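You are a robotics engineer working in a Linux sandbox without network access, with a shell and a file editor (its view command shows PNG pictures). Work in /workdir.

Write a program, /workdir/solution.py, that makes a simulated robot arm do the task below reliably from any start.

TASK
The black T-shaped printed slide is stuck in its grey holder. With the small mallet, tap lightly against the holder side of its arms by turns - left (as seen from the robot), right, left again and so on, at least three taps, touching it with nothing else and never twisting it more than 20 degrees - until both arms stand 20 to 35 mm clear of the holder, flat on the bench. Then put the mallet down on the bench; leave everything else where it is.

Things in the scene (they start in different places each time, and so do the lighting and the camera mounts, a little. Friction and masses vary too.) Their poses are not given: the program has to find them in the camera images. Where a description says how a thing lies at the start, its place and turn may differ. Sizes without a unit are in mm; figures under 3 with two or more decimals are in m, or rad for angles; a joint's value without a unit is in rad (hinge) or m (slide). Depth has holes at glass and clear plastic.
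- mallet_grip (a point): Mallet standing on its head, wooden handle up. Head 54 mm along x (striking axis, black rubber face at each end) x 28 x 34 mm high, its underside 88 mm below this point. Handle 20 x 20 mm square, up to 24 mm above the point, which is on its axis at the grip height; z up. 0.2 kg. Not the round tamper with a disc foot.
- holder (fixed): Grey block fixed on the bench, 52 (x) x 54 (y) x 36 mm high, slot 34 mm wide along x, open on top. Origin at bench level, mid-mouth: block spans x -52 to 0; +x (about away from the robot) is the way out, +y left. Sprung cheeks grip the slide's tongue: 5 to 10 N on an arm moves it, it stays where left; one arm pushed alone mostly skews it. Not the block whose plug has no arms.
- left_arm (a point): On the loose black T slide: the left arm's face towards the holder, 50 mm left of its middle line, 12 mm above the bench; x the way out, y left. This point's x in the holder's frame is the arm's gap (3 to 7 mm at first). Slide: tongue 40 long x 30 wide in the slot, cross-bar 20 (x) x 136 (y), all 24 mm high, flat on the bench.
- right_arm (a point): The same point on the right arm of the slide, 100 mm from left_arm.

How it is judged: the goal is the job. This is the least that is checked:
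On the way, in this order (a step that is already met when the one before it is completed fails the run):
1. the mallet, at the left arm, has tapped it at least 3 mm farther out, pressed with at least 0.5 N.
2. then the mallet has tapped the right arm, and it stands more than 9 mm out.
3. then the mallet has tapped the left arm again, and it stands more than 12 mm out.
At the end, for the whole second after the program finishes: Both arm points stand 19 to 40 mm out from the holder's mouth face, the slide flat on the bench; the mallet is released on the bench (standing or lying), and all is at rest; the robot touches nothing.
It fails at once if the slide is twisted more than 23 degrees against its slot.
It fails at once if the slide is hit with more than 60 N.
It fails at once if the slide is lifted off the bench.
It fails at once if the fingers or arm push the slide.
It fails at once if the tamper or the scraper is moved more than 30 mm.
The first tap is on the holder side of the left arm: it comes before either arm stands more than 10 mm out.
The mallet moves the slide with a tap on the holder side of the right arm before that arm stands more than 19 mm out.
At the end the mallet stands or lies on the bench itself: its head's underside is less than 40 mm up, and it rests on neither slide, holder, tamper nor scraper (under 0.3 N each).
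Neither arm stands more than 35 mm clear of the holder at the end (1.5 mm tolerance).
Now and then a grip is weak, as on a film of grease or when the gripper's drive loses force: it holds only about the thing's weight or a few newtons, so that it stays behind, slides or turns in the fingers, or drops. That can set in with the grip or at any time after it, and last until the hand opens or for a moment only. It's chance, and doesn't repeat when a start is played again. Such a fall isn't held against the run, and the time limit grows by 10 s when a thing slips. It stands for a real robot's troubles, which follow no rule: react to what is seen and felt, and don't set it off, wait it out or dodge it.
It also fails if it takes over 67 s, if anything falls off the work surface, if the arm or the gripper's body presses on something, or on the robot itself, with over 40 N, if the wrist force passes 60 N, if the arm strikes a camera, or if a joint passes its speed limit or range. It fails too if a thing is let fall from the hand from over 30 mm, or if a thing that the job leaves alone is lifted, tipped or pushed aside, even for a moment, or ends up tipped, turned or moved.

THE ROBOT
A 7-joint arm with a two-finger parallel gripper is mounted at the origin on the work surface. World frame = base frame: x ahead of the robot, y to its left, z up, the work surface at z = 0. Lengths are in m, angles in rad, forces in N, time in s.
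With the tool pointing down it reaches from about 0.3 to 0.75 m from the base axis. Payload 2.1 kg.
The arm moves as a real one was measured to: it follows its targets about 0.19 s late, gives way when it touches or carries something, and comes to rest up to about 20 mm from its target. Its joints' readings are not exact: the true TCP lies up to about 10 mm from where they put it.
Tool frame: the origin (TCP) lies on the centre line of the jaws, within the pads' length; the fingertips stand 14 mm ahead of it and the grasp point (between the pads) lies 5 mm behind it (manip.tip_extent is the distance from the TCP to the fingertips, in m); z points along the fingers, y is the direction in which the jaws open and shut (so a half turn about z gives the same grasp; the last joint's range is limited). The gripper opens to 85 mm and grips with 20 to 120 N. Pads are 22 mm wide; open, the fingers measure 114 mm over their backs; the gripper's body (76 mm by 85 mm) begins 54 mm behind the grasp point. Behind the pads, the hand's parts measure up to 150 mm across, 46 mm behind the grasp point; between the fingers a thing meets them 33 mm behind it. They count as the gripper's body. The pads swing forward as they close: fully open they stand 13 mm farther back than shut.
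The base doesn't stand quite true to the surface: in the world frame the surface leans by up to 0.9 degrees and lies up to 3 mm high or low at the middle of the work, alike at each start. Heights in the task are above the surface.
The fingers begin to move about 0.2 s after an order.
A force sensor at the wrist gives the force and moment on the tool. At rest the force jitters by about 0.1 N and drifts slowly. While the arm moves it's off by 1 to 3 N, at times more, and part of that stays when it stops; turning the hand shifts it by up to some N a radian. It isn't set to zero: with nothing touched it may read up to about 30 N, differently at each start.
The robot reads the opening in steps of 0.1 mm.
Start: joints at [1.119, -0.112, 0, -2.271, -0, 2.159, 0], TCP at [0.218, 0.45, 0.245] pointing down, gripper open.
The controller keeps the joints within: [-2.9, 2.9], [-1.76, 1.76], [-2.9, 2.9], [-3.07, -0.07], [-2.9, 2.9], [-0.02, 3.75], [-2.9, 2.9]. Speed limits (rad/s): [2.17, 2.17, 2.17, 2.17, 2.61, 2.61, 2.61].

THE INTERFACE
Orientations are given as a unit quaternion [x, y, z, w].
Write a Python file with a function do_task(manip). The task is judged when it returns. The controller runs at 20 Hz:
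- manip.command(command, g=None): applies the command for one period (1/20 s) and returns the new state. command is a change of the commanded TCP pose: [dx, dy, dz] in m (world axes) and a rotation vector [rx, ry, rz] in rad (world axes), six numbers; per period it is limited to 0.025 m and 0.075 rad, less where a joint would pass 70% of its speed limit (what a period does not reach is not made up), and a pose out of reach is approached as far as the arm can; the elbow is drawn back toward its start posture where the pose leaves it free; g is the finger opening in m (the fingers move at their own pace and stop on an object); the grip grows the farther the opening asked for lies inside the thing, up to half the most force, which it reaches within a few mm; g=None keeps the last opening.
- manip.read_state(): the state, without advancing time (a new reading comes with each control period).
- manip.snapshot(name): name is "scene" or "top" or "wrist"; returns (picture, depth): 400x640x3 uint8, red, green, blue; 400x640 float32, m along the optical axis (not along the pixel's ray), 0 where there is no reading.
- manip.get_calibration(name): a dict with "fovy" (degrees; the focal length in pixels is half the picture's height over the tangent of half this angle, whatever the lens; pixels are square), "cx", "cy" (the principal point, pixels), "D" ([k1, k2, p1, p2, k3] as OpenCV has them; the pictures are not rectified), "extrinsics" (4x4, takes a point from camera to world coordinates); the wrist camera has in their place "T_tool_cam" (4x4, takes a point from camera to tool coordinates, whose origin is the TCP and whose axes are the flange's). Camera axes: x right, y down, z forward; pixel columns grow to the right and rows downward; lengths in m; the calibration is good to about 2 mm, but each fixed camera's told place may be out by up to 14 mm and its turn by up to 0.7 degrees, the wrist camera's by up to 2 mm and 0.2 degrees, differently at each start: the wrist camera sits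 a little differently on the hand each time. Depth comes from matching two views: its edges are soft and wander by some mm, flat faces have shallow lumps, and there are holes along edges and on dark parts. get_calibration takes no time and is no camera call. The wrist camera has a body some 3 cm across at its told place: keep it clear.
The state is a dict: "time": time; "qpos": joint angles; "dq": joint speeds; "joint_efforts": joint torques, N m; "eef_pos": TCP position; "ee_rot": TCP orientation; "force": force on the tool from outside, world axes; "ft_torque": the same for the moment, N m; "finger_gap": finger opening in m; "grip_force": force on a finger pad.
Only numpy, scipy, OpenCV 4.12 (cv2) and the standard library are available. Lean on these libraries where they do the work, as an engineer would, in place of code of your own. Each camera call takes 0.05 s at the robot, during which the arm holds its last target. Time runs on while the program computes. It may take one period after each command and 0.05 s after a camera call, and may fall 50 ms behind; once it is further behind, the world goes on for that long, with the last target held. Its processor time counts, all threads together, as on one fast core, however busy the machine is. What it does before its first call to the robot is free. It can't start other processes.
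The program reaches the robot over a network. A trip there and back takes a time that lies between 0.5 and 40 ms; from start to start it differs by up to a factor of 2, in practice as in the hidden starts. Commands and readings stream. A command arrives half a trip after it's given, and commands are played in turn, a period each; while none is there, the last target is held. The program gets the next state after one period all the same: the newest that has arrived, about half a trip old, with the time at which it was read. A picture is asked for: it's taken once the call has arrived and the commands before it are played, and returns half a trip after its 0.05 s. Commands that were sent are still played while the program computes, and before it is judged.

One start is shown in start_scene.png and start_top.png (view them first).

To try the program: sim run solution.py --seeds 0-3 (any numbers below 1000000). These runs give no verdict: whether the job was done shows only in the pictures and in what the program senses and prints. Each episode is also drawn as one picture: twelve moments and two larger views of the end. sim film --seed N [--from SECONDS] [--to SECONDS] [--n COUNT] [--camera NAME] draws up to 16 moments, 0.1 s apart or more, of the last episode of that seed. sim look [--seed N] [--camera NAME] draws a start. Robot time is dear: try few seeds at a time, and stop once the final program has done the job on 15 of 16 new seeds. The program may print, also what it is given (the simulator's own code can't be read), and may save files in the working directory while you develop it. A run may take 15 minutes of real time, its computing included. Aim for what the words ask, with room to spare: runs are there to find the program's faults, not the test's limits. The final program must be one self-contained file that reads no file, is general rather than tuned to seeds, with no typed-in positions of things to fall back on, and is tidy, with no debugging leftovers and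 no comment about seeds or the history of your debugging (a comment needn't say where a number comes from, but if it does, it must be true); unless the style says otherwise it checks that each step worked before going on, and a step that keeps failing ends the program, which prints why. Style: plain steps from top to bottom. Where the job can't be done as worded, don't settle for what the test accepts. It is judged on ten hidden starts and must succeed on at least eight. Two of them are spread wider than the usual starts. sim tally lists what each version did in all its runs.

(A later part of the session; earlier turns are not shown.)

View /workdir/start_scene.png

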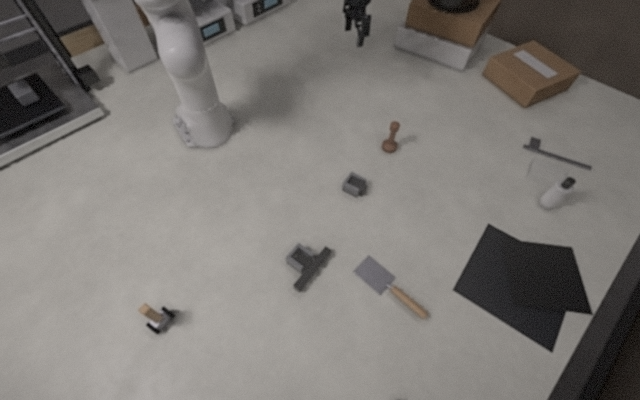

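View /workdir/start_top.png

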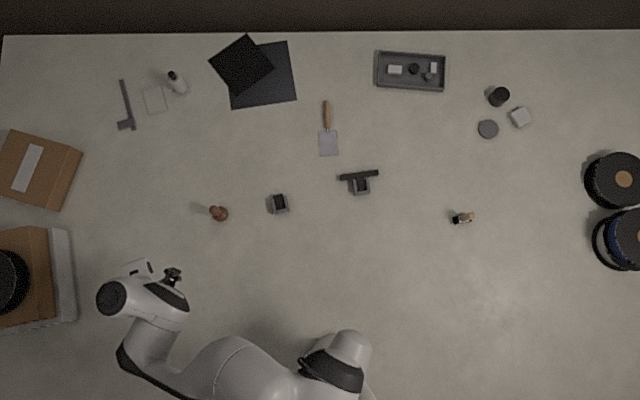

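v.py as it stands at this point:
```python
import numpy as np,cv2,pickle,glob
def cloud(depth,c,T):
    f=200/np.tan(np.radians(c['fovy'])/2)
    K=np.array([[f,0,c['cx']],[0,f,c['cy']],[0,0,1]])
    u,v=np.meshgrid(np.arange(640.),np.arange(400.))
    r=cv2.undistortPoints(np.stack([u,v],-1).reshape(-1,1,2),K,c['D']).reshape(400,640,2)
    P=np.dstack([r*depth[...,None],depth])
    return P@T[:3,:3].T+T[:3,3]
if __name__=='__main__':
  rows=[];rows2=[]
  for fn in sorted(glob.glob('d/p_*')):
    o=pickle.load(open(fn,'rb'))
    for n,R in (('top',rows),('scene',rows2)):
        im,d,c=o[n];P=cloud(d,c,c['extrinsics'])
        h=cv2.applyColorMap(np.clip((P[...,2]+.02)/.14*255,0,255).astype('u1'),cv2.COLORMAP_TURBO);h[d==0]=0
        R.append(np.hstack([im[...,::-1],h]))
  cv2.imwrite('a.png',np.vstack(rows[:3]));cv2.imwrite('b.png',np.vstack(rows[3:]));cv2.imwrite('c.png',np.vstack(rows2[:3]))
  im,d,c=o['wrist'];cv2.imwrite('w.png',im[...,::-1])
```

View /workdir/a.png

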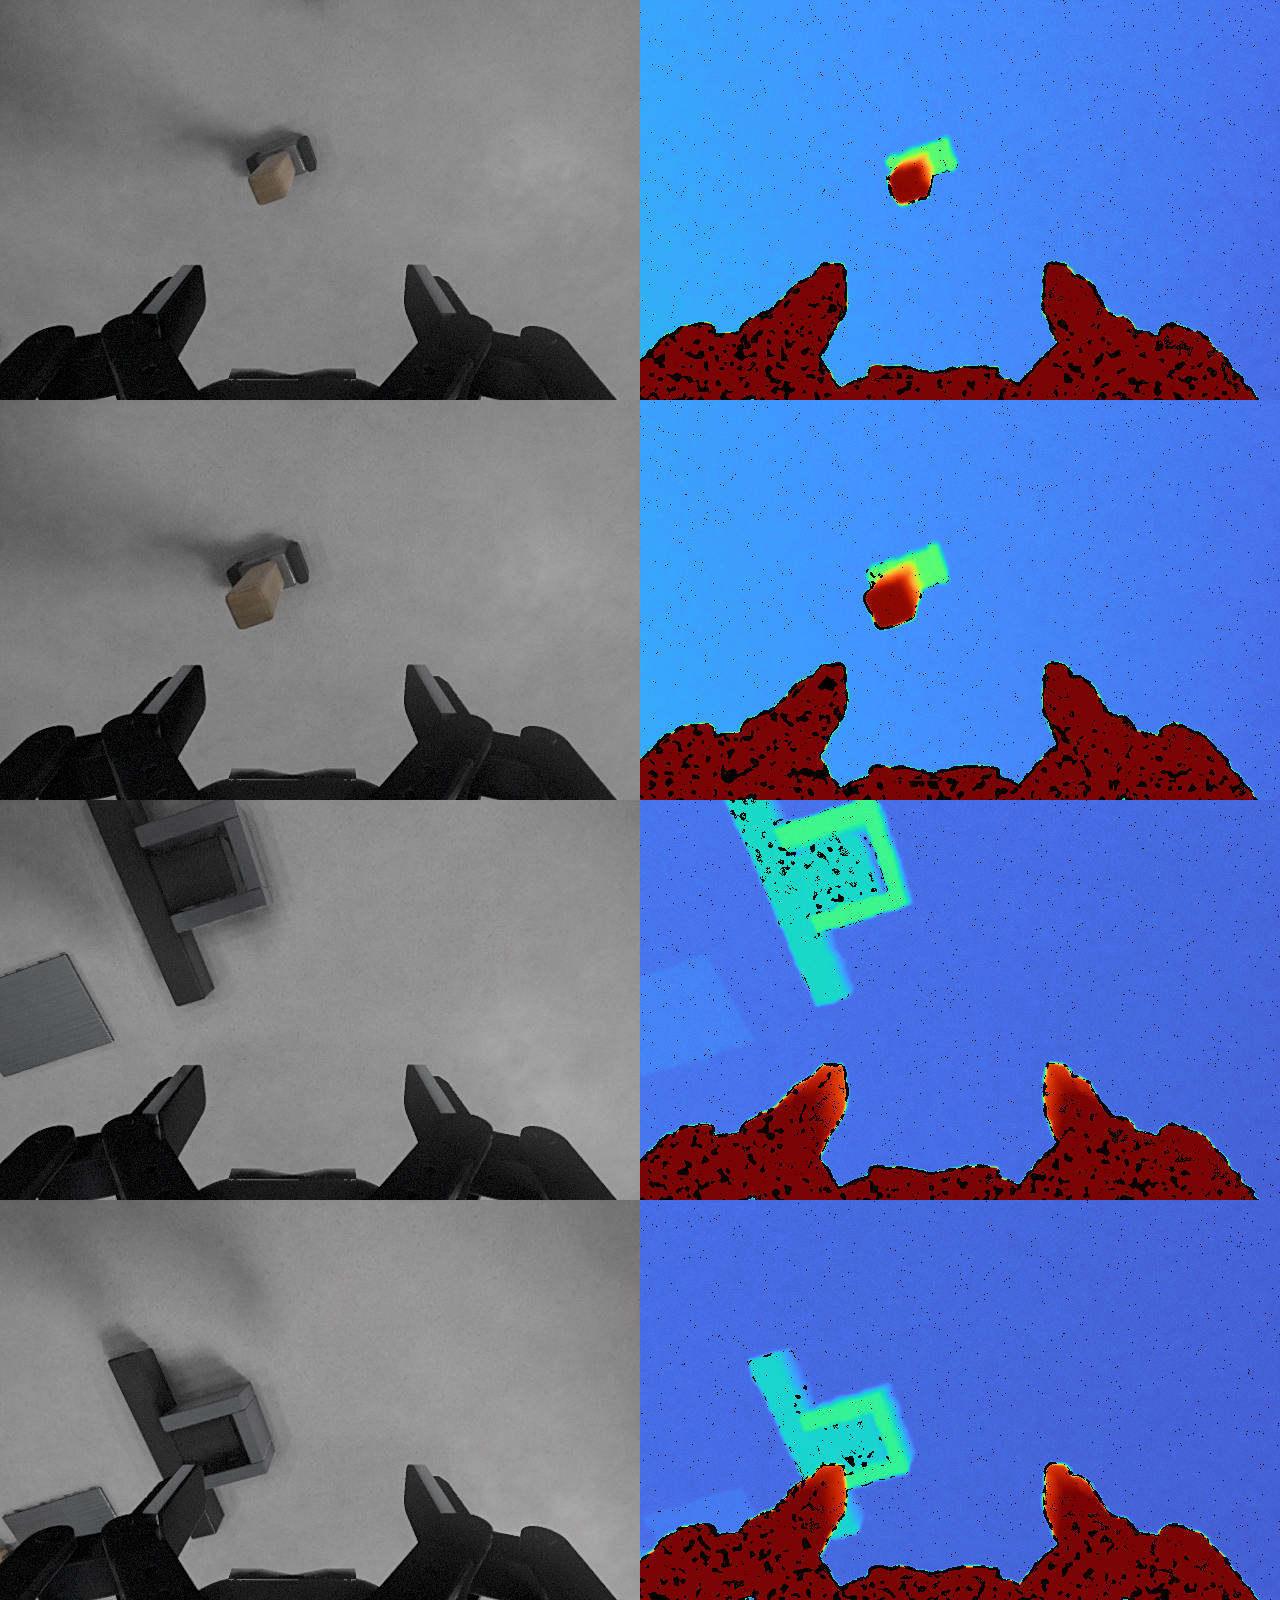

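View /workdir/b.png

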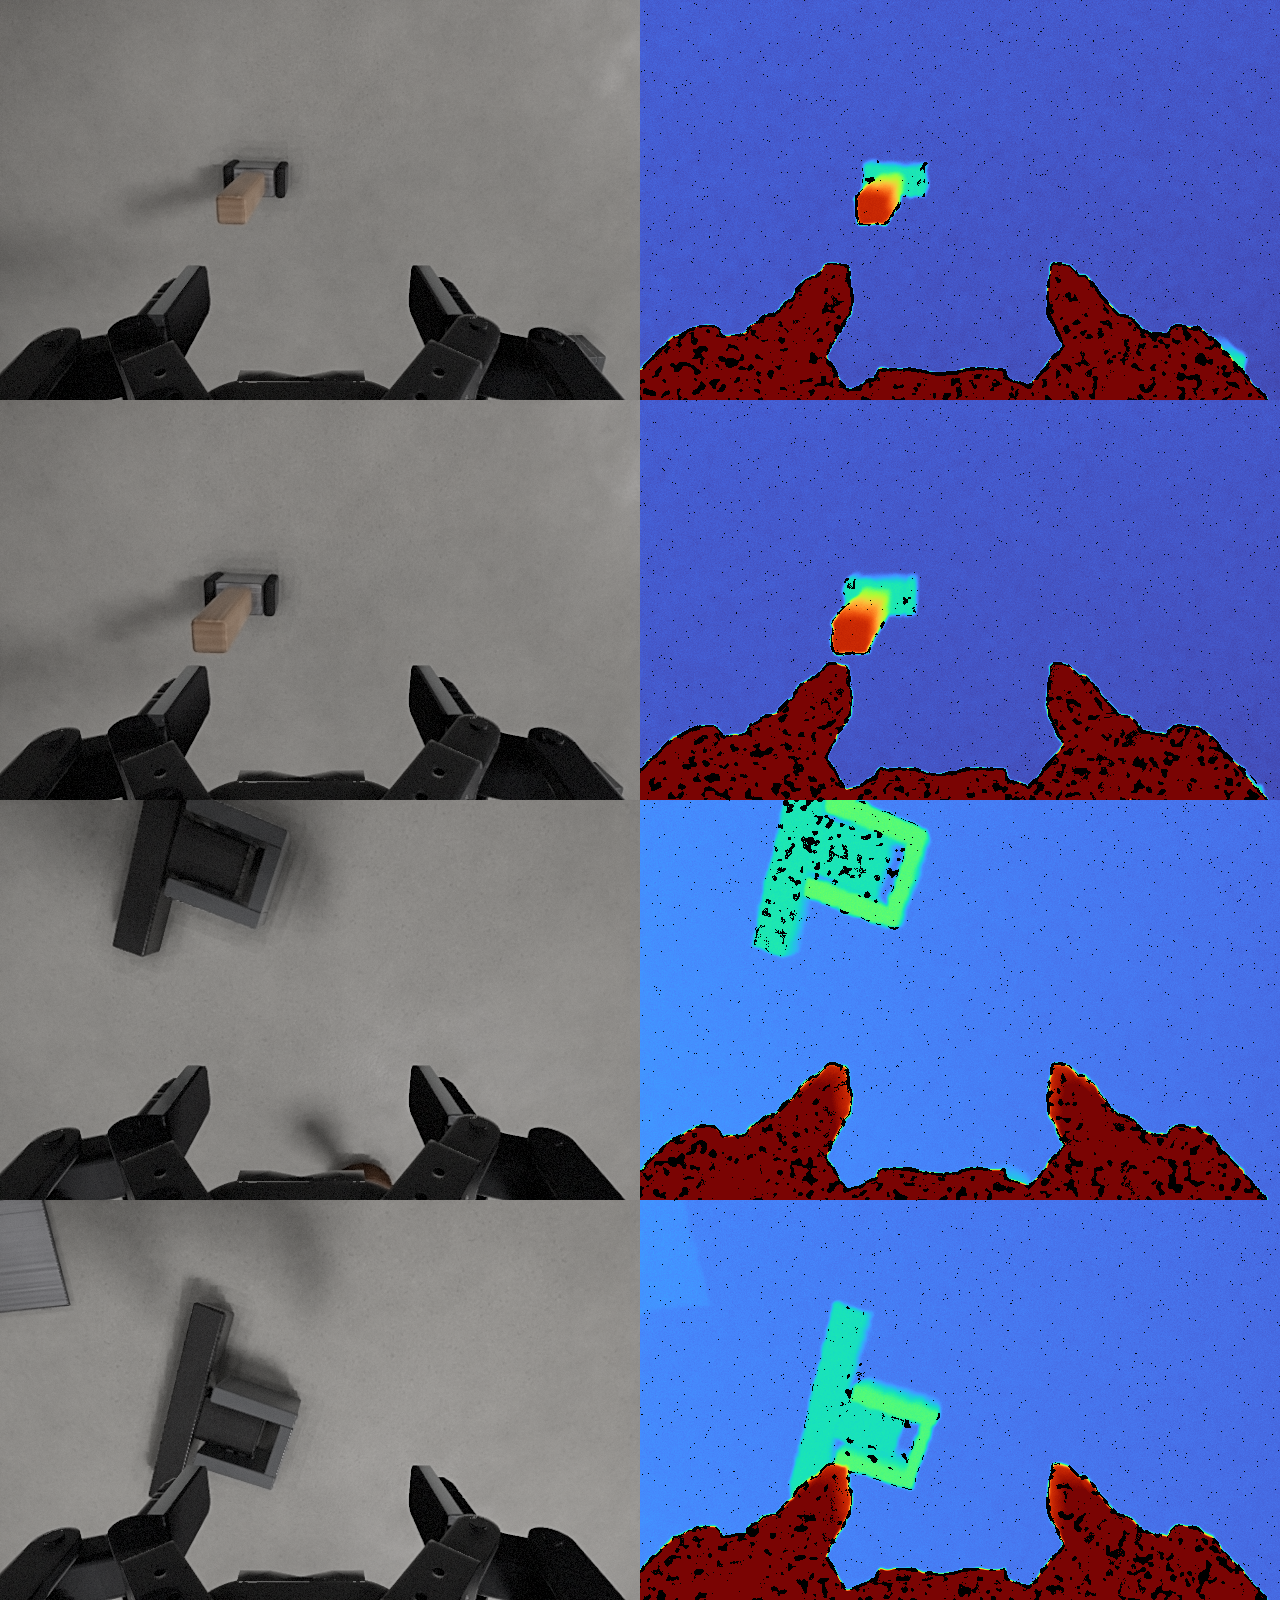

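```bash
cd /workdir; cat > t3.py <<'E'
from v import *
from scipy.spatial.transform import Rotation as Rot
out=[]
for j,fn in enumerate(sorted(glob.glob('d/q_*'))):
    o=pickle.load(open(fn,'rb'))
    for i in (3,):
        im,d,c,s=o['pics'][i]
        T=np.eye(4);T[:3,:3]=Rot.from_quat(s['ee_rot']).as_matrix();T[:3,3]=s['eef_pos']
        P=cloud(d,c,T@c['T_tool_cam'])
        m=(d>0)&(abs(P[...,2])<.03);A=np.dstack([P[...,0],P[...,1],np.ones_like(d)])
        for t in (.01,.004,.002):
            k=np.linalg.lstsq(A[m],P[...,2][m],rcond=None)[0];h=P[...,2]-A@k;m=(d>0)&(abs(h)<t)
        print(k,h[m].std(),np.histogram(h[d>0]*1e3,np.arange(20,41))[0])
        sl=np.s_[0:300,60:320];Z=3
        a=cv2.resize((255*(im[sl][...,::-1]/160.)**.7).clip(0,255).astype('u1'),None,fx=Z,fy=Z,interpolation=cv2.INTER_CUBIC)
        hh=cv2.resize(np.where(d>0,h,np.nan)[sl],None,fx=Z,fy=Z)
        for lev,col in ((.012,(0,0,255)),(.021,(0,255,0)),(.030,(255,0,0)),(.034,(0,255,255))):
            b=hh>lev;e=(b^np.roll(b,1,0))|(b^np.roll(b,1,1));e&=np.isfinite(hh+np.roll(hh,1,0)+np.roll(hh,1,1));a[e]=col
        out.append(a)
cv2.imwrite('a.png',np.hstack(out))
E
python3 t3.py
```

View /workdir/a.png

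```text
[ 0.00869585  0.00102164 -0.00669222] 0.0007310565978802841 [ 314  482 1995 4783 2211  317  150  125  115  132  143  163  202  267
  779 1669  759   64   18   14]
[ 0.01616826  0.00111933 -0.0067844 ] 0.0006694055261081719 [ 296  421 1582 4846 3482  560  113  119  116  119  144  141  169  246
  648 1657 1024  148   15   19]
```

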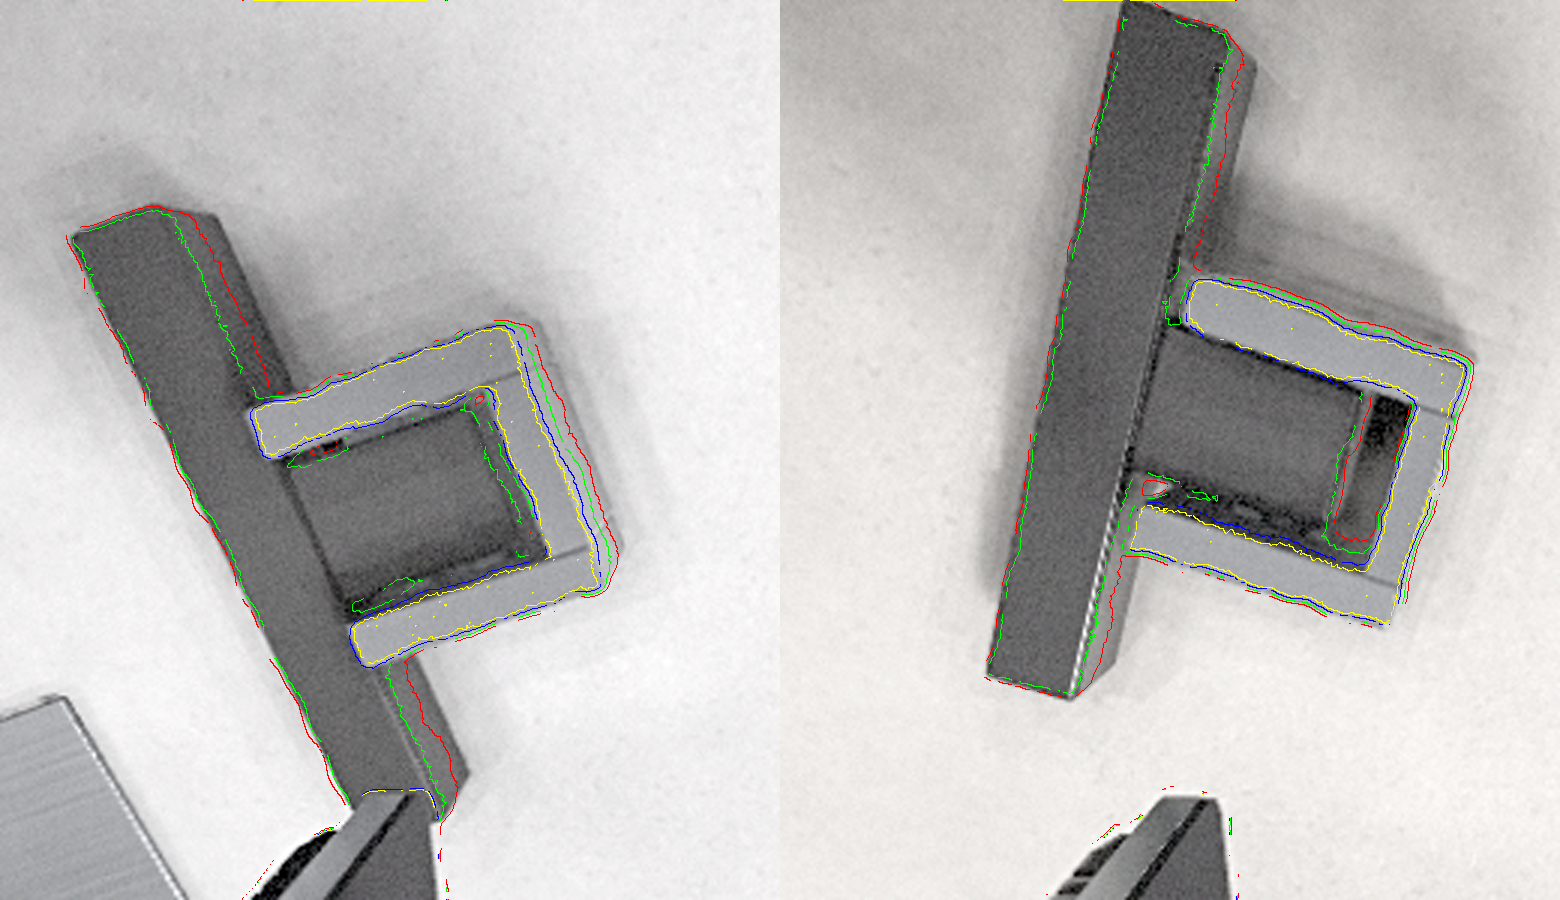

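```bash
cd /workdir; cat > solution.py <<'E'
"""Tap the T slide out of its holder with the mallet, left and right by turns.

Lengths are in m, angles in rad, forces in N. Poses are 4x4 matrices in the "bench
frame": the robot's world frame, levelled so that the bench, as last seen by the
wrist camera, is z = 0.
"""
from collections import deque

import cv2
import numpy as np
from scipy import ndimage, optimize, spatial
from scipy.spatial.transform import Rotation

PERIOD = 0.05

# Shapes, as boxes (centre, size). The mallet's origin is the middle of its underside,
# the holder's the middle of its mouth, the slide's midway between the two arm points.
MALLET = [((0, 0, 0.017), (0.054, 0.028, 0.034)), ((0, 0, 0.056), (0.020, 0.020, 0.112))]
HOLDER = [((-0.026, 0.022), (0.052, 0.010)), ((-0.026, -0.022), (0.052, 0.010)),
          ((-0.048, 0), (0.008, 0.054))]
SLIDE = [((0.010, 0), (0.020, 0.136)), ((-0.010, 0), (0.060, 0.030))]
MALLET_HEIGHT, HOLDER_HEIGHT, SLIDE_HEIGHT = 0.112, 0.036, 0.024
HEAD_REACH = 0.027      # handle axis to striking face
ARM_Y = 0.050           # slide's middle line to an arm point
LEFT, RIGHT = 1, -1
NAMES = {LEFT: "left", RIGHT: "right"}

HOVER_Z = 0.165         # TCP height for looking at the standing mallet
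GRIP_Z = 0.083          # TCP height for gripping it
OPEN, SHUT = 0.070, 0.0
CARRY_Z = 0.014         # mallet's underside while it crosses the bench
TAP_Z = 0.008           # mallet's underside at the holder
LANE_Y = 0.052          # the head runs this far beside the holder's middle line
REAR_X = -0.094         # and changes sides this far behind its mouth
GOAL_GAP = 0.0275
GOAL_TOLERANCE = 0.004


class Failure(Exception):
    """A step did not work."""


class Slip(Failure):
    """The mallet has moved in the fingers or left them."""


# ------------------------------------------------------------------ geometry

def make_pose(position, rotation=Rotation.identity()):
    pose = np.eye(4)
    pose[:3, :3] = rotation.as_matrix()
    pose[:3, 3] = position
    return pose


def flat_pose(x, y, yaw=0.0, z=0.0):
    return make_pose((x, y, z), Rotation.from_euler("z", yaw))


def tool_down(x, y, yaw, z):
    return flat_pose(x, y, yaw, z) @ np.diag([1.0, -1.0, -1.0, 1.0])


def yaw_of(pose):
    return np.arctan2(pose[1, 0], pose[0, 0])


def apply(pose, points):
    return np.asarray(points) @ pose[:3, :3].T + pose[:3, 3]


def difference(a, b):
    """The shift and rotation vector that lead from pose b to pose a."""
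    turn = Rotation.from_matrix(a[:3, :3] @ b[:3, :3].T)
    return np.r_[a[:3, 3] - b[:3, 3], turn.as_rotvec()]


def displaced(pose, change):
    """The inverse of difference()."""
    turn = Rotation.from_rotvec(change[3:]) * Rotation.from_matrix(pose[:3, :3])
    return make_pose(pose[:3, 3] + change[:3], turn)


def distance_to(shape, pose, points):
    """Signed distance of points from a shape (2D or 3D boxes) standing at a pose."""
    local = (points - pose[:3, 3]) @ pose[:3, :3]
    distances = []
    for centre, size in shape:
        excess = np.abs(local[..., :len(size)] - centre) - np.divide(size, 2)
        distances.append(np.linalg.norm(np.maximum(excess, 0), axis=-1)
                         + np.minimum(excess.max(axis=-1), 0))
    return np.min(distances, axis=0)


def fit_shape(shape, guess, points, free=(0, 1, 5)):
    """Lay a shape's surface on points, varying the `free` ones of x, y, z, rx, ry, rz.

    Returns the pose and the share of the points that lie within 2 mm of the surface.
    """
    if len(points) < 40:
        return guess, 0.0
    points = points[::len(points) // 400 + 1]
    axes = np.diag([1, 1, 1, 20, 20, 20])[list(free)]
    values = np.zeros(len(free))
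    for scale in (0.004, 0.001):
        values = optimize.least_squares(
            lambda v: distance_to(shape, displaced(guess, v @ axes), points), values,
            loss="cauchy", f_scale=scale, x_scale=0.005, max_nfev=12, ftol=1e-3).x
    pose = displaced(guess, values @ axes)
    return pose, np.mean(np.abs(distance_to(shape, pose, points)) < 0.002)


def levelling(points, about):
    """The transform that brings the bench among `points` to z = 0, pivoting at `about`."""
    design = np.c_[points[:, :2] - about, np.ones(len(points))]
    height = points[:, 2] - np.median(points[:, 2])
    for band in (0.015, 0.008, 0.004):
        on_bench = np.abs(height) < band
        plane = np.linalg.lstsq(design[on_bench], points[on_bench, 2], rcond=None)[0]
        height = points[:, 2] - design @ plane
    tilt = Rotation.from_rotvec([-plane[1], plane[0], 0])
    return make_pose((*about, 0), tilt) @ make_pose((-about[0], -about[1], -plane[2]))


# ---------------------------------------------------------------------- robot

class Camera:
    def __init__(self, manip, name):
        self.manip, self.name = manip, name
        calibration = manip.get_calibration(name)
        self.mount = np.array(calibration["T_tool_cam" if name == "wrist" else "extrinsics"])
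        focal = 200 / np.tan(np.radians(calibration["fovy"]) / 2)
        self.matrix = np.array([[focal, 0, calibration["cx"]],
                                [0, focal, calibration["cy"]], [0, 0, 1]])
        self.distortion = np.array(calibration["D"], float)
        pixels = np.dstack(np.meshgrid(np.arange(640.0), np.arange(400.0)))
        rays = cv2.undistortPoints(pixels.reshape(-1, 1, 2), self.matrix, self.distortion)
        self.rays = np.dstack([rays.reshape(400, 640, 2), np.ones((400, 640))])

    def capture(self, stride=1):
        """The picture, and a point in camera coordinates per pixel (NaN: no reading)."""
        picture, depth = self.manip.snapshot(self.name)
        depth = np.where(depth > 0, depth, np.nan)[::stride, ::stride, None]
        return picture, self.rays[::stride, ::stride] * depth

    def project(self, points):
        pixels, _ = cv2.projectPoints(points.reshape(-1, 3), np.zeros(3), np.zeros(3),
                                      self.matrix, self.distortion)
        return pixels.reshape(*points.shape[:-1], 2).astype(np.float32)


class Arm:
    """Follows a target pose, with PI feedback against the joints' friction and sag."""
    LAG_WEIGHTS = np.array([0.0, 0.05, 0.2, 0.3, 0.25, 0.13, 0.07])  # by periods of age
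    GAIN, INTEGRAL_GAIN = 0.7, 4.0
    TRIM_LIMIT = np.array([0.035] * 3 + [0.08] * 3)
    FORCE_LIMIT = 25.0

    def __init__(self, manip):
        self.manip = manip
        self.state = manip.read_state()
        self.level = np.eye(4)
        self.target = self.sent = self.pose()
        self.history = deque([self.target] * len(self.LAG_WEIGHTS), len(self.LAG_WEIGHTS))
        self.trim = np.zeros(6)
        self.rest_force = np.array(self.state["force"])

    def pose(self):
        rotation = Rotation.from_quat(self.state["ee_rot"])
        return self.level @ make_pose(self.state["eef_pos"], rotation)

    def force(self):
        return self.state["force"] - self.rest_force

    def step(self, target, opening=None):
        """Send one period's command."""
        pose = self.pose()
        error = self.LAG_WEIGHTS @ [difference(past, pose) for past in self.history]
        error = np.clip(error, -self.TRIM_LIMIT / 4, self.TRIM_LIMIT / 4)
        self.trim = np.clip(self.trim + self.INTEGRAL_GAIN * PERIOD * error,
                            -self.TRIM_LIMIT, self.TRIM_LIMIT)
        command = difference(displaced(target, self.trim + self.GAIN * error), self.sent)
        command /= max(1, np.linalg.norm(command[:3]) / 0.024, np.linalg.norm(command[3:]) / 0.072)
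        self.state = self.manip.command(command, opening)
        self.sent = displaced(self.sent, command)
        self.target = target
        self.history.appendleft(target)

    def move(self, *poses, speed=0.3, watch=None):
        """Run through the poses, rounding the corners; `watch` is called every period."""
        start = self.target
        knots = np.array([difference(pose, start) for pose in (start, *poses)])
        legs = np.diff(knots, axis=0)
        durations = np.maximum(np.linalg.norm(legs[:, :3], axis=1) / speed,
                               np.linalg.norm(legs[:, 3:], axis=1) / 1.1)
        times = np.r_[0, np.cumsum(durations + 1e-6)]
        samples = np.arange(-PERIOD * 3, times[-1] + PERIOD * 4, PERIOD)
        path = np.transpose([np.interp(samples, times, column) for column in knots.T])
        for change in ndimage.uniform_filter1d(path, 7, axis=0, mode="nearest")[1:]:
            self.step(displaced(start, change))
            if np.linalg.norm(self.force()) > self.FORCE_LIMIT:
                self.target = self.pose()
                self.trim[:] = 0
                self.step(self.target)
                raise Failure("the hand ran into something")
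            if watch:
                watch()

    def settle(self, tolerance=0.002):
        """Hold the target until the tool has come to rest near it, for 1.2 s at most."""
        for count in range(24):
            before = self.pose()
            self.step(self.target)
            near = np.linalg.norm(difference(self.target, self.pose())[:3]) < tolerance
            still = np.linalg.norm(difference(before, self.pose())[:3]) < 0.0005
            if count >= 3 and near and still:
                return

    def set_fingers(self, opening):
        """Open or shut the fingers and wait until they have stopped."""
        for count in range(40):
            before = self.state["finger_gap"]
            self.step(self.target, opening)
            if count >= 7 and abs(self.state["finger_gap"] - before) < 0.0002:
                return


class Robot(Arm):
    """The arm with its wrist camera and, once gripped, the mallet."""

    def __init__(self, manip):
        self.camera = Camera(manip, "wrist")
        super().__init__(manip)
        self.grip = None        # the mallet's pose in the tool frame

    def look(self, stride=1):
        """Level the bench frame anew; returns a point per pixel and the camera's place."""
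        _, points = self.camera.capture(stride)
        self.state = self.manip.read_state()
        sparse = points[::8 // stride, ::8 // stride].reshape(-1, 3)
        sparse = apply(self.pose() @ self.camera.mount, sparse)
        self.level = levelling(sparse[np.abs(sparse[:, 2]) < 0.04], self.pose()[:2, 3]) @ self.level
        eye = self.pose() @ self.camera.mount
        return apply(eye, points), eye[:3, 3]

    def mallet(self):
        return self.pose() @ self.grip

    def carry(self, *mallet_poses, speed=0.25):
        self.move(*[pose @ np.linalg.inv(self.grip) for pose in mallet_poses], speed=speed)


# ----------------------------------------------------------------- perception

def match_slide(camera, eye, picture, centre):
    """How well the T in its holder matches the picture near `centre`: (score, pose)."""
    cell = 0.0025

    def grid(half):
        x, y = np.meshgrid(*[np.arange(-half, half + 1) * cell] * 2, indexing="ij")
        return np.dstack([x, y, np.full_like(x, SLIDE_HEIGHT)])

    pixels = camera.project(apply(np.linalg.inv(eye), grid(46) + (*centre, 0)))
    view = cv2.remap(picture.mean(axis=2, dtype=np.float32), pixels, None, cv2.INTER_LINEAR)
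    best = (0.0, None)
    for yaw in np.radians(np.arange(-60, 61, 4)):
        pose, cells = flat_pose(0, 0, yaw), grid(32)
        template = np.ones(cells.shape[:2], np.float32)
        template[distance_to(HOLDER, pose @ flat_pose(-0.005, 0), cells) < 0] = 0.55
        template[distance_to(SLIDE, pose, cells) < 0] = 0.25
        _, score, _, (col, row) = cv2.minMaxLoc(
            cv2.matchTemplate(view, template, cv2.TM_CCOEFF_NORMED))
        if score > best[0]:
            best = (score, flat_pose(*(centre + (np.array([row, col]) - 14) * cell), yaw))
    return best


def survey(camera):
    """Rough places from a fixed camera: the slide's pose, the mallet, all obstacles."""
    picture, points = camera.capture()
    points = apply(camera.mount, points)
    in_reach = (points[..., 0] > 0.15) & (np.hypot(points[..., 0], points[..., 1]) < 0.82)
    bench = points[in_reach & (np.abs(points[..., 2]) < 0.05)][::10]
    level = levelling(bench, bench[:, :2].mean(axis=0))
    points = apply(level, points)
    raised = in_reach & (points[..., 2] > 0.012)
    labels, _ = ndimage.label(ndimage.binary_closing(raised, iterations=2))
    brightness = picture.max(axis=2) / np.median(picture.max(axis=2)[in_reach])

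    slides, mallets, obstacles = [], [], []
    for label in np.flatnonzero(np.bincount(labels[raised]) >= 40):
        blob = (labels == label) & np.isfinite(points[..., 2])
        cloud = points[blob]
        height = np.percentile(cloud[:, 2], 95)
        width = max(cv2.minAreaRect(cloud[:, :2].astype(np.float32))[1])
        if label == 0 or height > 0.3:      # the robot itself
            continue
        obstacles.append(cloud[:, :2])
        if height < 0.06 and width > 0.08:
            slides.append(match_slide(camera, level @ camera.mount, picture,
                                      cloud[:, :2].mean(axis=0)))
        elif 0.07 < height < 0.14 and width < 0.13:
            # The rubber faces are far darker than any part of the tamper.
            darkest = np.percentile(brightness[ndimage.binary_dilation(blob, iterations=2)], 3)
            mallets.append((darkest, np.median(cloud[cloud[:, 2] > height - 0.02, :2], axis=0)))
    score, slide = max(slides, key=lambda match: match[0], default=(0.0, None))
    if score < 0.6 or not mallets:
        raise Failure(f"the {camera.name} camera does not show both slide and mallet")
    return slide, [place for _, place in sorted(mallets, key=lambda m: m[0])], np.vstack(obstacles)


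def find_standing_mallet(robot, near):
    """The pose of the mallet standing within 70 mm of `near`, from the wrist camera."""
    points = robot.look(stride=2)[0].reshape(-1, 3)
    points = points[np.linalg.norm(points[:, :2] - near, axis=1) < 0.07]
    top = points[np.abs(points[:, 2] - MALLET_HEIGHT) < 0.005]
    if len(top) < 25:
        raise Failure("no upright handle is seen where the mallet should be")
    centre = np.median(top[:, :2], axis=0)
    points = points[(np.linalg.norm(points[:, :2] - centre, axis=1) < 0.04)
                    & (points[:, 2] > 0.02) & (points[:, 2] < MALLET_HEIGHT + 0.005)]
    guess = min((flat_pose(*centre, yaw) for yaw in np.radians(np.arange(0, 180, 6))),
                key=lambda pose: np.minimum(np.abs(distance_to(MALLET, pose, points)), 0.005).sum())
    pose, share = fit_shape(MALLET, guess, points)
    print('mallet', pose[:2, 3], yaw_of(pose), share)  #DBG
    if share < 0.6:
        raise Failure("the thing under the hand is not shaped like the mallet")
    return pose


def top_outline(points, eye, height):
    """Points on the rim of the level faces at `height`, where they fall off (not where hidden)."""
    z = points[..., 2]
    top = np.abs(z - height) < 0.003
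    top = cv2.morphologyEx(top.astype(np.uint8), cv2.MORPH_CLOSE, np.ones((3, 3), np.uint8))
    top = cv2.morphologyEx(top, cv2.MORPH_OPEN, np.ones((7, 7), np.uint8))
    lower = cv2.dilate((z < height - 0.003).astype(np.uint8), np.ones((3, 3), np.uint8))
    rim = points[(top & lower).astype(bool) & np.isfinite(z)]
    return eye + (rim - eye) * ((height - eye[2]) / (rim[:, 2:] - eye[2]))


def find_holder_and_slide(robot, holder, slide):
    """Refine both poses with the wrist camera."""
    points, eye = robot.look()

    def rim_near(shape, pose, height, margin):
        rim = top_outline(points, eye, height)
        off_mallet = distance_to(MALLET, robot.mallet(), rim) > 0.005
        return rim[off_mallet & (distance_to(shape, pose, rim) < margin)]

    rim = rim_near(HOLDER, holder, HOLDER_HEIGHT, 0.035)
    if len(rim) < 100:
        raise Failure("the holder is not in view")
    shifts = np.mgrid[-0.03:0.031:0.004, -0.03:0.031:0.004, 0:1].reshape(3, -1).T
    misfit = np.abs(distance_to(HOLDER, holder, rim[::len(rim) // 80] - shifts[:, None]))
    guess = make_pose(shifts[np.minimum(misfit, 0.005).sum(axis=1).argmin()]) @ holder
    found, holder_share = fit_shape(HOLDER, guess, rim)

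    guess = found @ np.linalg.inv(holder) @ slide
    rim = rim_near(SLIDE, guess, SLIDE_HEIGHT, 0.015)
    rim = rim[distance_to(HOLDER, found, rim) > 0.004]
    slide, slide_share = fit_shape(SLIDE, guess, rim)
    print('   shares %.2f %.2f' % (holder_share, slide_share), len(rim), found[:2, 3], yaw_of(found))  #DBG
    if min(holder_share, slide_share) < 0.6:
        raise Failure("holder and slide do not match their shapes")
    return found, slide


def arm_gaps(holder, slide):
    relative = np.linalg.inv(holder) @ slide
    return {side: apply(relative, (0, side * ARM_Y, 0))[0] for side in (LEFT, RIGHT)}


# ---------------------------------------------------------------------- steps

def pick_up_mallet(robot, near):
    """Grip the handle with the jaws along the striking axis; returns where it stood."""
    yaw = np.arctan2(near[1], near[0]) + 1.0
    robot.move(tool_down(*near, yaw, HOVER_Z), speed=0.4)
    robot.settle(0.005)
    mallet = find_standing_mallet(robot, near)
    yaw += (yaw_of(mallet) - yaw) % np.pi - np.pi / 2
    robot.step(robot.target, OPEN)
    robot.move(tool_down(*mallet[:2, 3], yaw, HOVER_Z - 0.02))
    robot.settle(0.004)
    place = find_standing_mallet(robot, mallet[:2, 3])[:2, 3]
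    robot.move(tool_down(*place, yaw, GRIP_Z), speed=0.15)
    robot.settle()
    robot.set_fingers(SHUT)
    robot.look()  #DBG
    robot.grip = np.linalg.inv(robot.pose()) @ flat_pose(*place, yaw - np.pi / 2)
    return place


def plan_route(start, goal, obstacles):
    """The corner of the shortest two-leg route that keeps clear of the obstacles."""
    corners = np.mgrid[0.3:0.7:0.02, -0.5:0.5:0.04].reshape(2, -1).T
    corners = np.vstack([(start + goal) / 2, corners])
    share = np.linspace(0, 1, 20)[:, None, None]
    routes = np.vstack([start + share * (corners - start), corners + share * (goal - corners)])
    clearance = np.minimum(spatial.cKDTree(obstacles).query(routes, distance_upper_bound=0.08)[0],
                           np.linalg.norm(routes, axis=2) - 0.25)
    legs = np.linalg.norm(np.diff(routes, axis=0), axis=2)
    return corners[(legs * (1 + 1000 * np.maximum(0.075 - clearance[1:], 0))).sum(axis=0).argmin()]


def tap(robot, holder, side, reach):
    """One stroke along the lane until the striking face has got to x = `reach`."""
    to_holder = np.linalg.inv(holder)

    def face():
        return apply(to_holder @ robot.mallet(), (HEAD_REACH, 0, 0.008))[0]

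    start, peak, now = robot.target, 0.0, face()
    rest, trim = robot.state["force"], robot.trim.copy()
    stroke = reach - now
    for count in range(1, 60):
        advance = min(count * PERIOD * 0.04, stroke + 0.012)
        robot.step(make_pose(advance * holder[:3, 0]) @ start)
        before, now = now, face()
        peak = max(peak, (rest - robot.state["force"]) @ holder[:3, 0])
        if now + 2.0 * (now - before) >= reach or peak > 22:
            break
    for _ in range(4):
        robot.trim = trim.copy()
        robot.step(make_pose((stroke - 0.015) * holder[:3, 0]) @ start)
        now = max(now, face())
    print('   tap %d reach %.1f got %.1f peak %.1f n %d' % (side, reach * 1e3, now * 1e3, peak, count))  #DBG
    return now


def do_task(manip):
    robot = Robot(manip)
    slide, places, obstacles = survey(Camera(manip, "top"))
    place = pick_up_mallet(robot, places[0])
    obstacles = obstacles[np.linalg.norm(obstacles - places[0], axis=1) > 0.06]
    shift = place - places[0]
    slide = flat_pose(*shift) @ slide
    holder = slide @ flat_pose(-0.005, 0)
    goal = holder @ flat_pose(-0.135, 0.02, z=CARRY_Z)
    corner = plan_route(place, goal[:2, 3], obstacles + shift)
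    yaw = yaw_of(robot.mallet())
    robot.carry(flat_pose(*place, yaw, CARRY_Z))
    robot.look()  #DBG
    robot.carry(flat_pose(*corner, (yaw + yaw_of(goal)) / 2, CARRY_Z), goal)
    robot.settle(0.004)
    holder, slide = find_holder_and_slide(robot, holder, slide)
    side = LEFT
    route = []
    for count in range(9):
        gaps = arm_gaps(holder, slide)
        robot.carry(*route, holder @ flat_pose(REAR_X, side * LANE_Y, z=TAP_Z),
                    holder @ flat_pose(gaps[side] - 0.018 - HEAD_REACH, side * LANE_Y, z=TAP_Z), speed=0.2)
        robot.settle()
        holder, slide = find_holder_and_slide(robot, holder, slide)
        gaps = arm_gaps(holder, slide)
        print('t %.1f L %.1f R %.1f' % (robot.state['time'], gaps[LEFT] * 1e3, gaps[RIGHT] * 1e3), 'head', (np.linalg.inv(holder) @ robot.mallet())[:3, 3] * 1e3)  #DBG
        if all(abs(g - GOAL_GAP) < GOAL_TOLERANCE for g in gaps.values()):
            break
        reach = gaps[side] + 0.005 if count == 0 else min(GOAL_GAP + 0.001, gaps[-side] + 0.007)
        tap(robot, holder, side, reach)
        route = [holder @ flat_pose(REAR_X, side * LANE_Y, z=TAP_Z)]
        side = -side
    robot.carry(holder @ flat_pose(REAR_X - 0.02, side * LANE_Y, z=TAP_Z))
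    robot.carry(holder @ flat_pose(REAR_X - 0.02, side * LANE_Y, z=-0.001))
    robot.settle()
    robot.set_fingers(OPEN)
    robot.move(make_pose((0, 0, 0.08)) @ robot.target)
    robot.settle()
    robot.look()  #DBG
E
cat > wrap.txt <<'E'

# ---- dev wrapper
import pickle, time, traceback
_do = do_task
class _M:
    def __init__(s, m): s.m = m; s.log = []; s.pics = []; s.tip_extent = m.tip_extent
    def command(s, c, g=None):
        st = s.m.command(c, g); s.log.append((np.array(c), g, st, ROB[0].target.copy(), ROB[0].level.copy(), None if ROB[0].grip is None else ROB[0].grip.copy())); return st
    def read_state(s): return s.m.read_state()
    def get_calibration(s, n): return s.m.get_calibration(n)
    def snapshot(s, n):
        r = s.m.snapshot(n); s.pics.append((n, r[0], r[1], s.m.read_state(), None if not ROB or ROB[0].grip is None else ROB[0].grip.copy())); return r
ROB = []
_init = Robot.__init__
def _i(self, *a):
    _init(self, *a); ROB.append(self)
Robot.__init__ = _i
def do_task(manip):
    np.set_printoptions(precision=4, suppress=True)
    m = _M(manip)
    try: _do(m)
    except Exception: print(traceback.format_exc())
    fn = 'd/r_%d.pkl' % (time.time() * 1000 % 1e9); print(fn, 'end', manip.read_state()['time'])
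    pickle.dump(dict(log=m.log, pics=m.pics, cal={n: manip.get_calibration(n) for n in ('top', 'scene', 'wrist')}), open(fn, 'wb'))
E
cat > t4.py <<'E'
from solution import *
import pickle,glob,time
class F:
    def __init__(s,o):s.o=o
    def get_calibration(s,n):return s.o[n][2]
    def snapshot(s,n):return s.o[n][:2]
import solution
ms=solution.match_slide
def m2(*a):
    r=ms(*a);print('    score',r[0]);return r
solution.match_slide=m2
for fn in sorted(glob.glob('d/p_*')):
    o=pickle.load(open(fn,'rb'))
    for n in ('top','scene'):
        c=Camera(F(o),n);t=time.time();s,p,ob=survey(c);print(n,s[:2,3].round(3),np.degrees(yaw_of(s)).round(),np.round(p,3).tolist(),len(ob),round(time.time()-t,2))
E
python3 t4.py
```

```text
    score 0.8100593686103821
top [0.639 0.178] -16.0 [[0.419, 0.462], [0.491, -0.361]] 1222 0.33
    score 0.7237971425056458
scene [0.627 0.182] -16.0 [[0.482, -0.352]] 2040 0.26
    score 0.7996668219566345
top [ 0.566 -0.068] 4.0 [[0.521, -0.403], [0.488, 0.38]] 1313 0.28
    score 0.762864351272583
scene [ 0.573 -0.057] 4.0 [[0.534, -0.389]] 1905 0.28
    score 0.8379197716712952
top [ 0.619 -0.118] 20.0 [[0.561, 0.385], [0.506, -0.355]] 1257 0.29
    score 0.7705895304679871
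scene [ 0.641 -0.14 ] 20.0 [[0.53, -0.38]] 2375 0.28
    score 0.7890200614929199
top [0.591 0.094] -20.0 [[0.407, -0.443], [0.467, 0.355]] 1240 0.26
    score 0.6636614203453064
scene [0.59  0.081] -20.0 [[0.404, -0.447]] 2269 0.26
    score 0.8482704162597656
top [ 0.598 -0.207] -8.0 [[0.483, -0.424], [0.448, 0.359]] 1278 0.26
    score 0.7516300678253174
scene [ 0.61  -0.215] -8.0 [[0.498, -0.431]] 2505 0.26
    score 0.8399393558502197
top [0.584 0.092] -16.0 [[0.435, 0.368], [0.47, -0.37]] 1187 0.26
    score 0.7424817681312561
scene [0.587 0.082] -16.0 [[0.476, -0.377]] 2340 0.27
```

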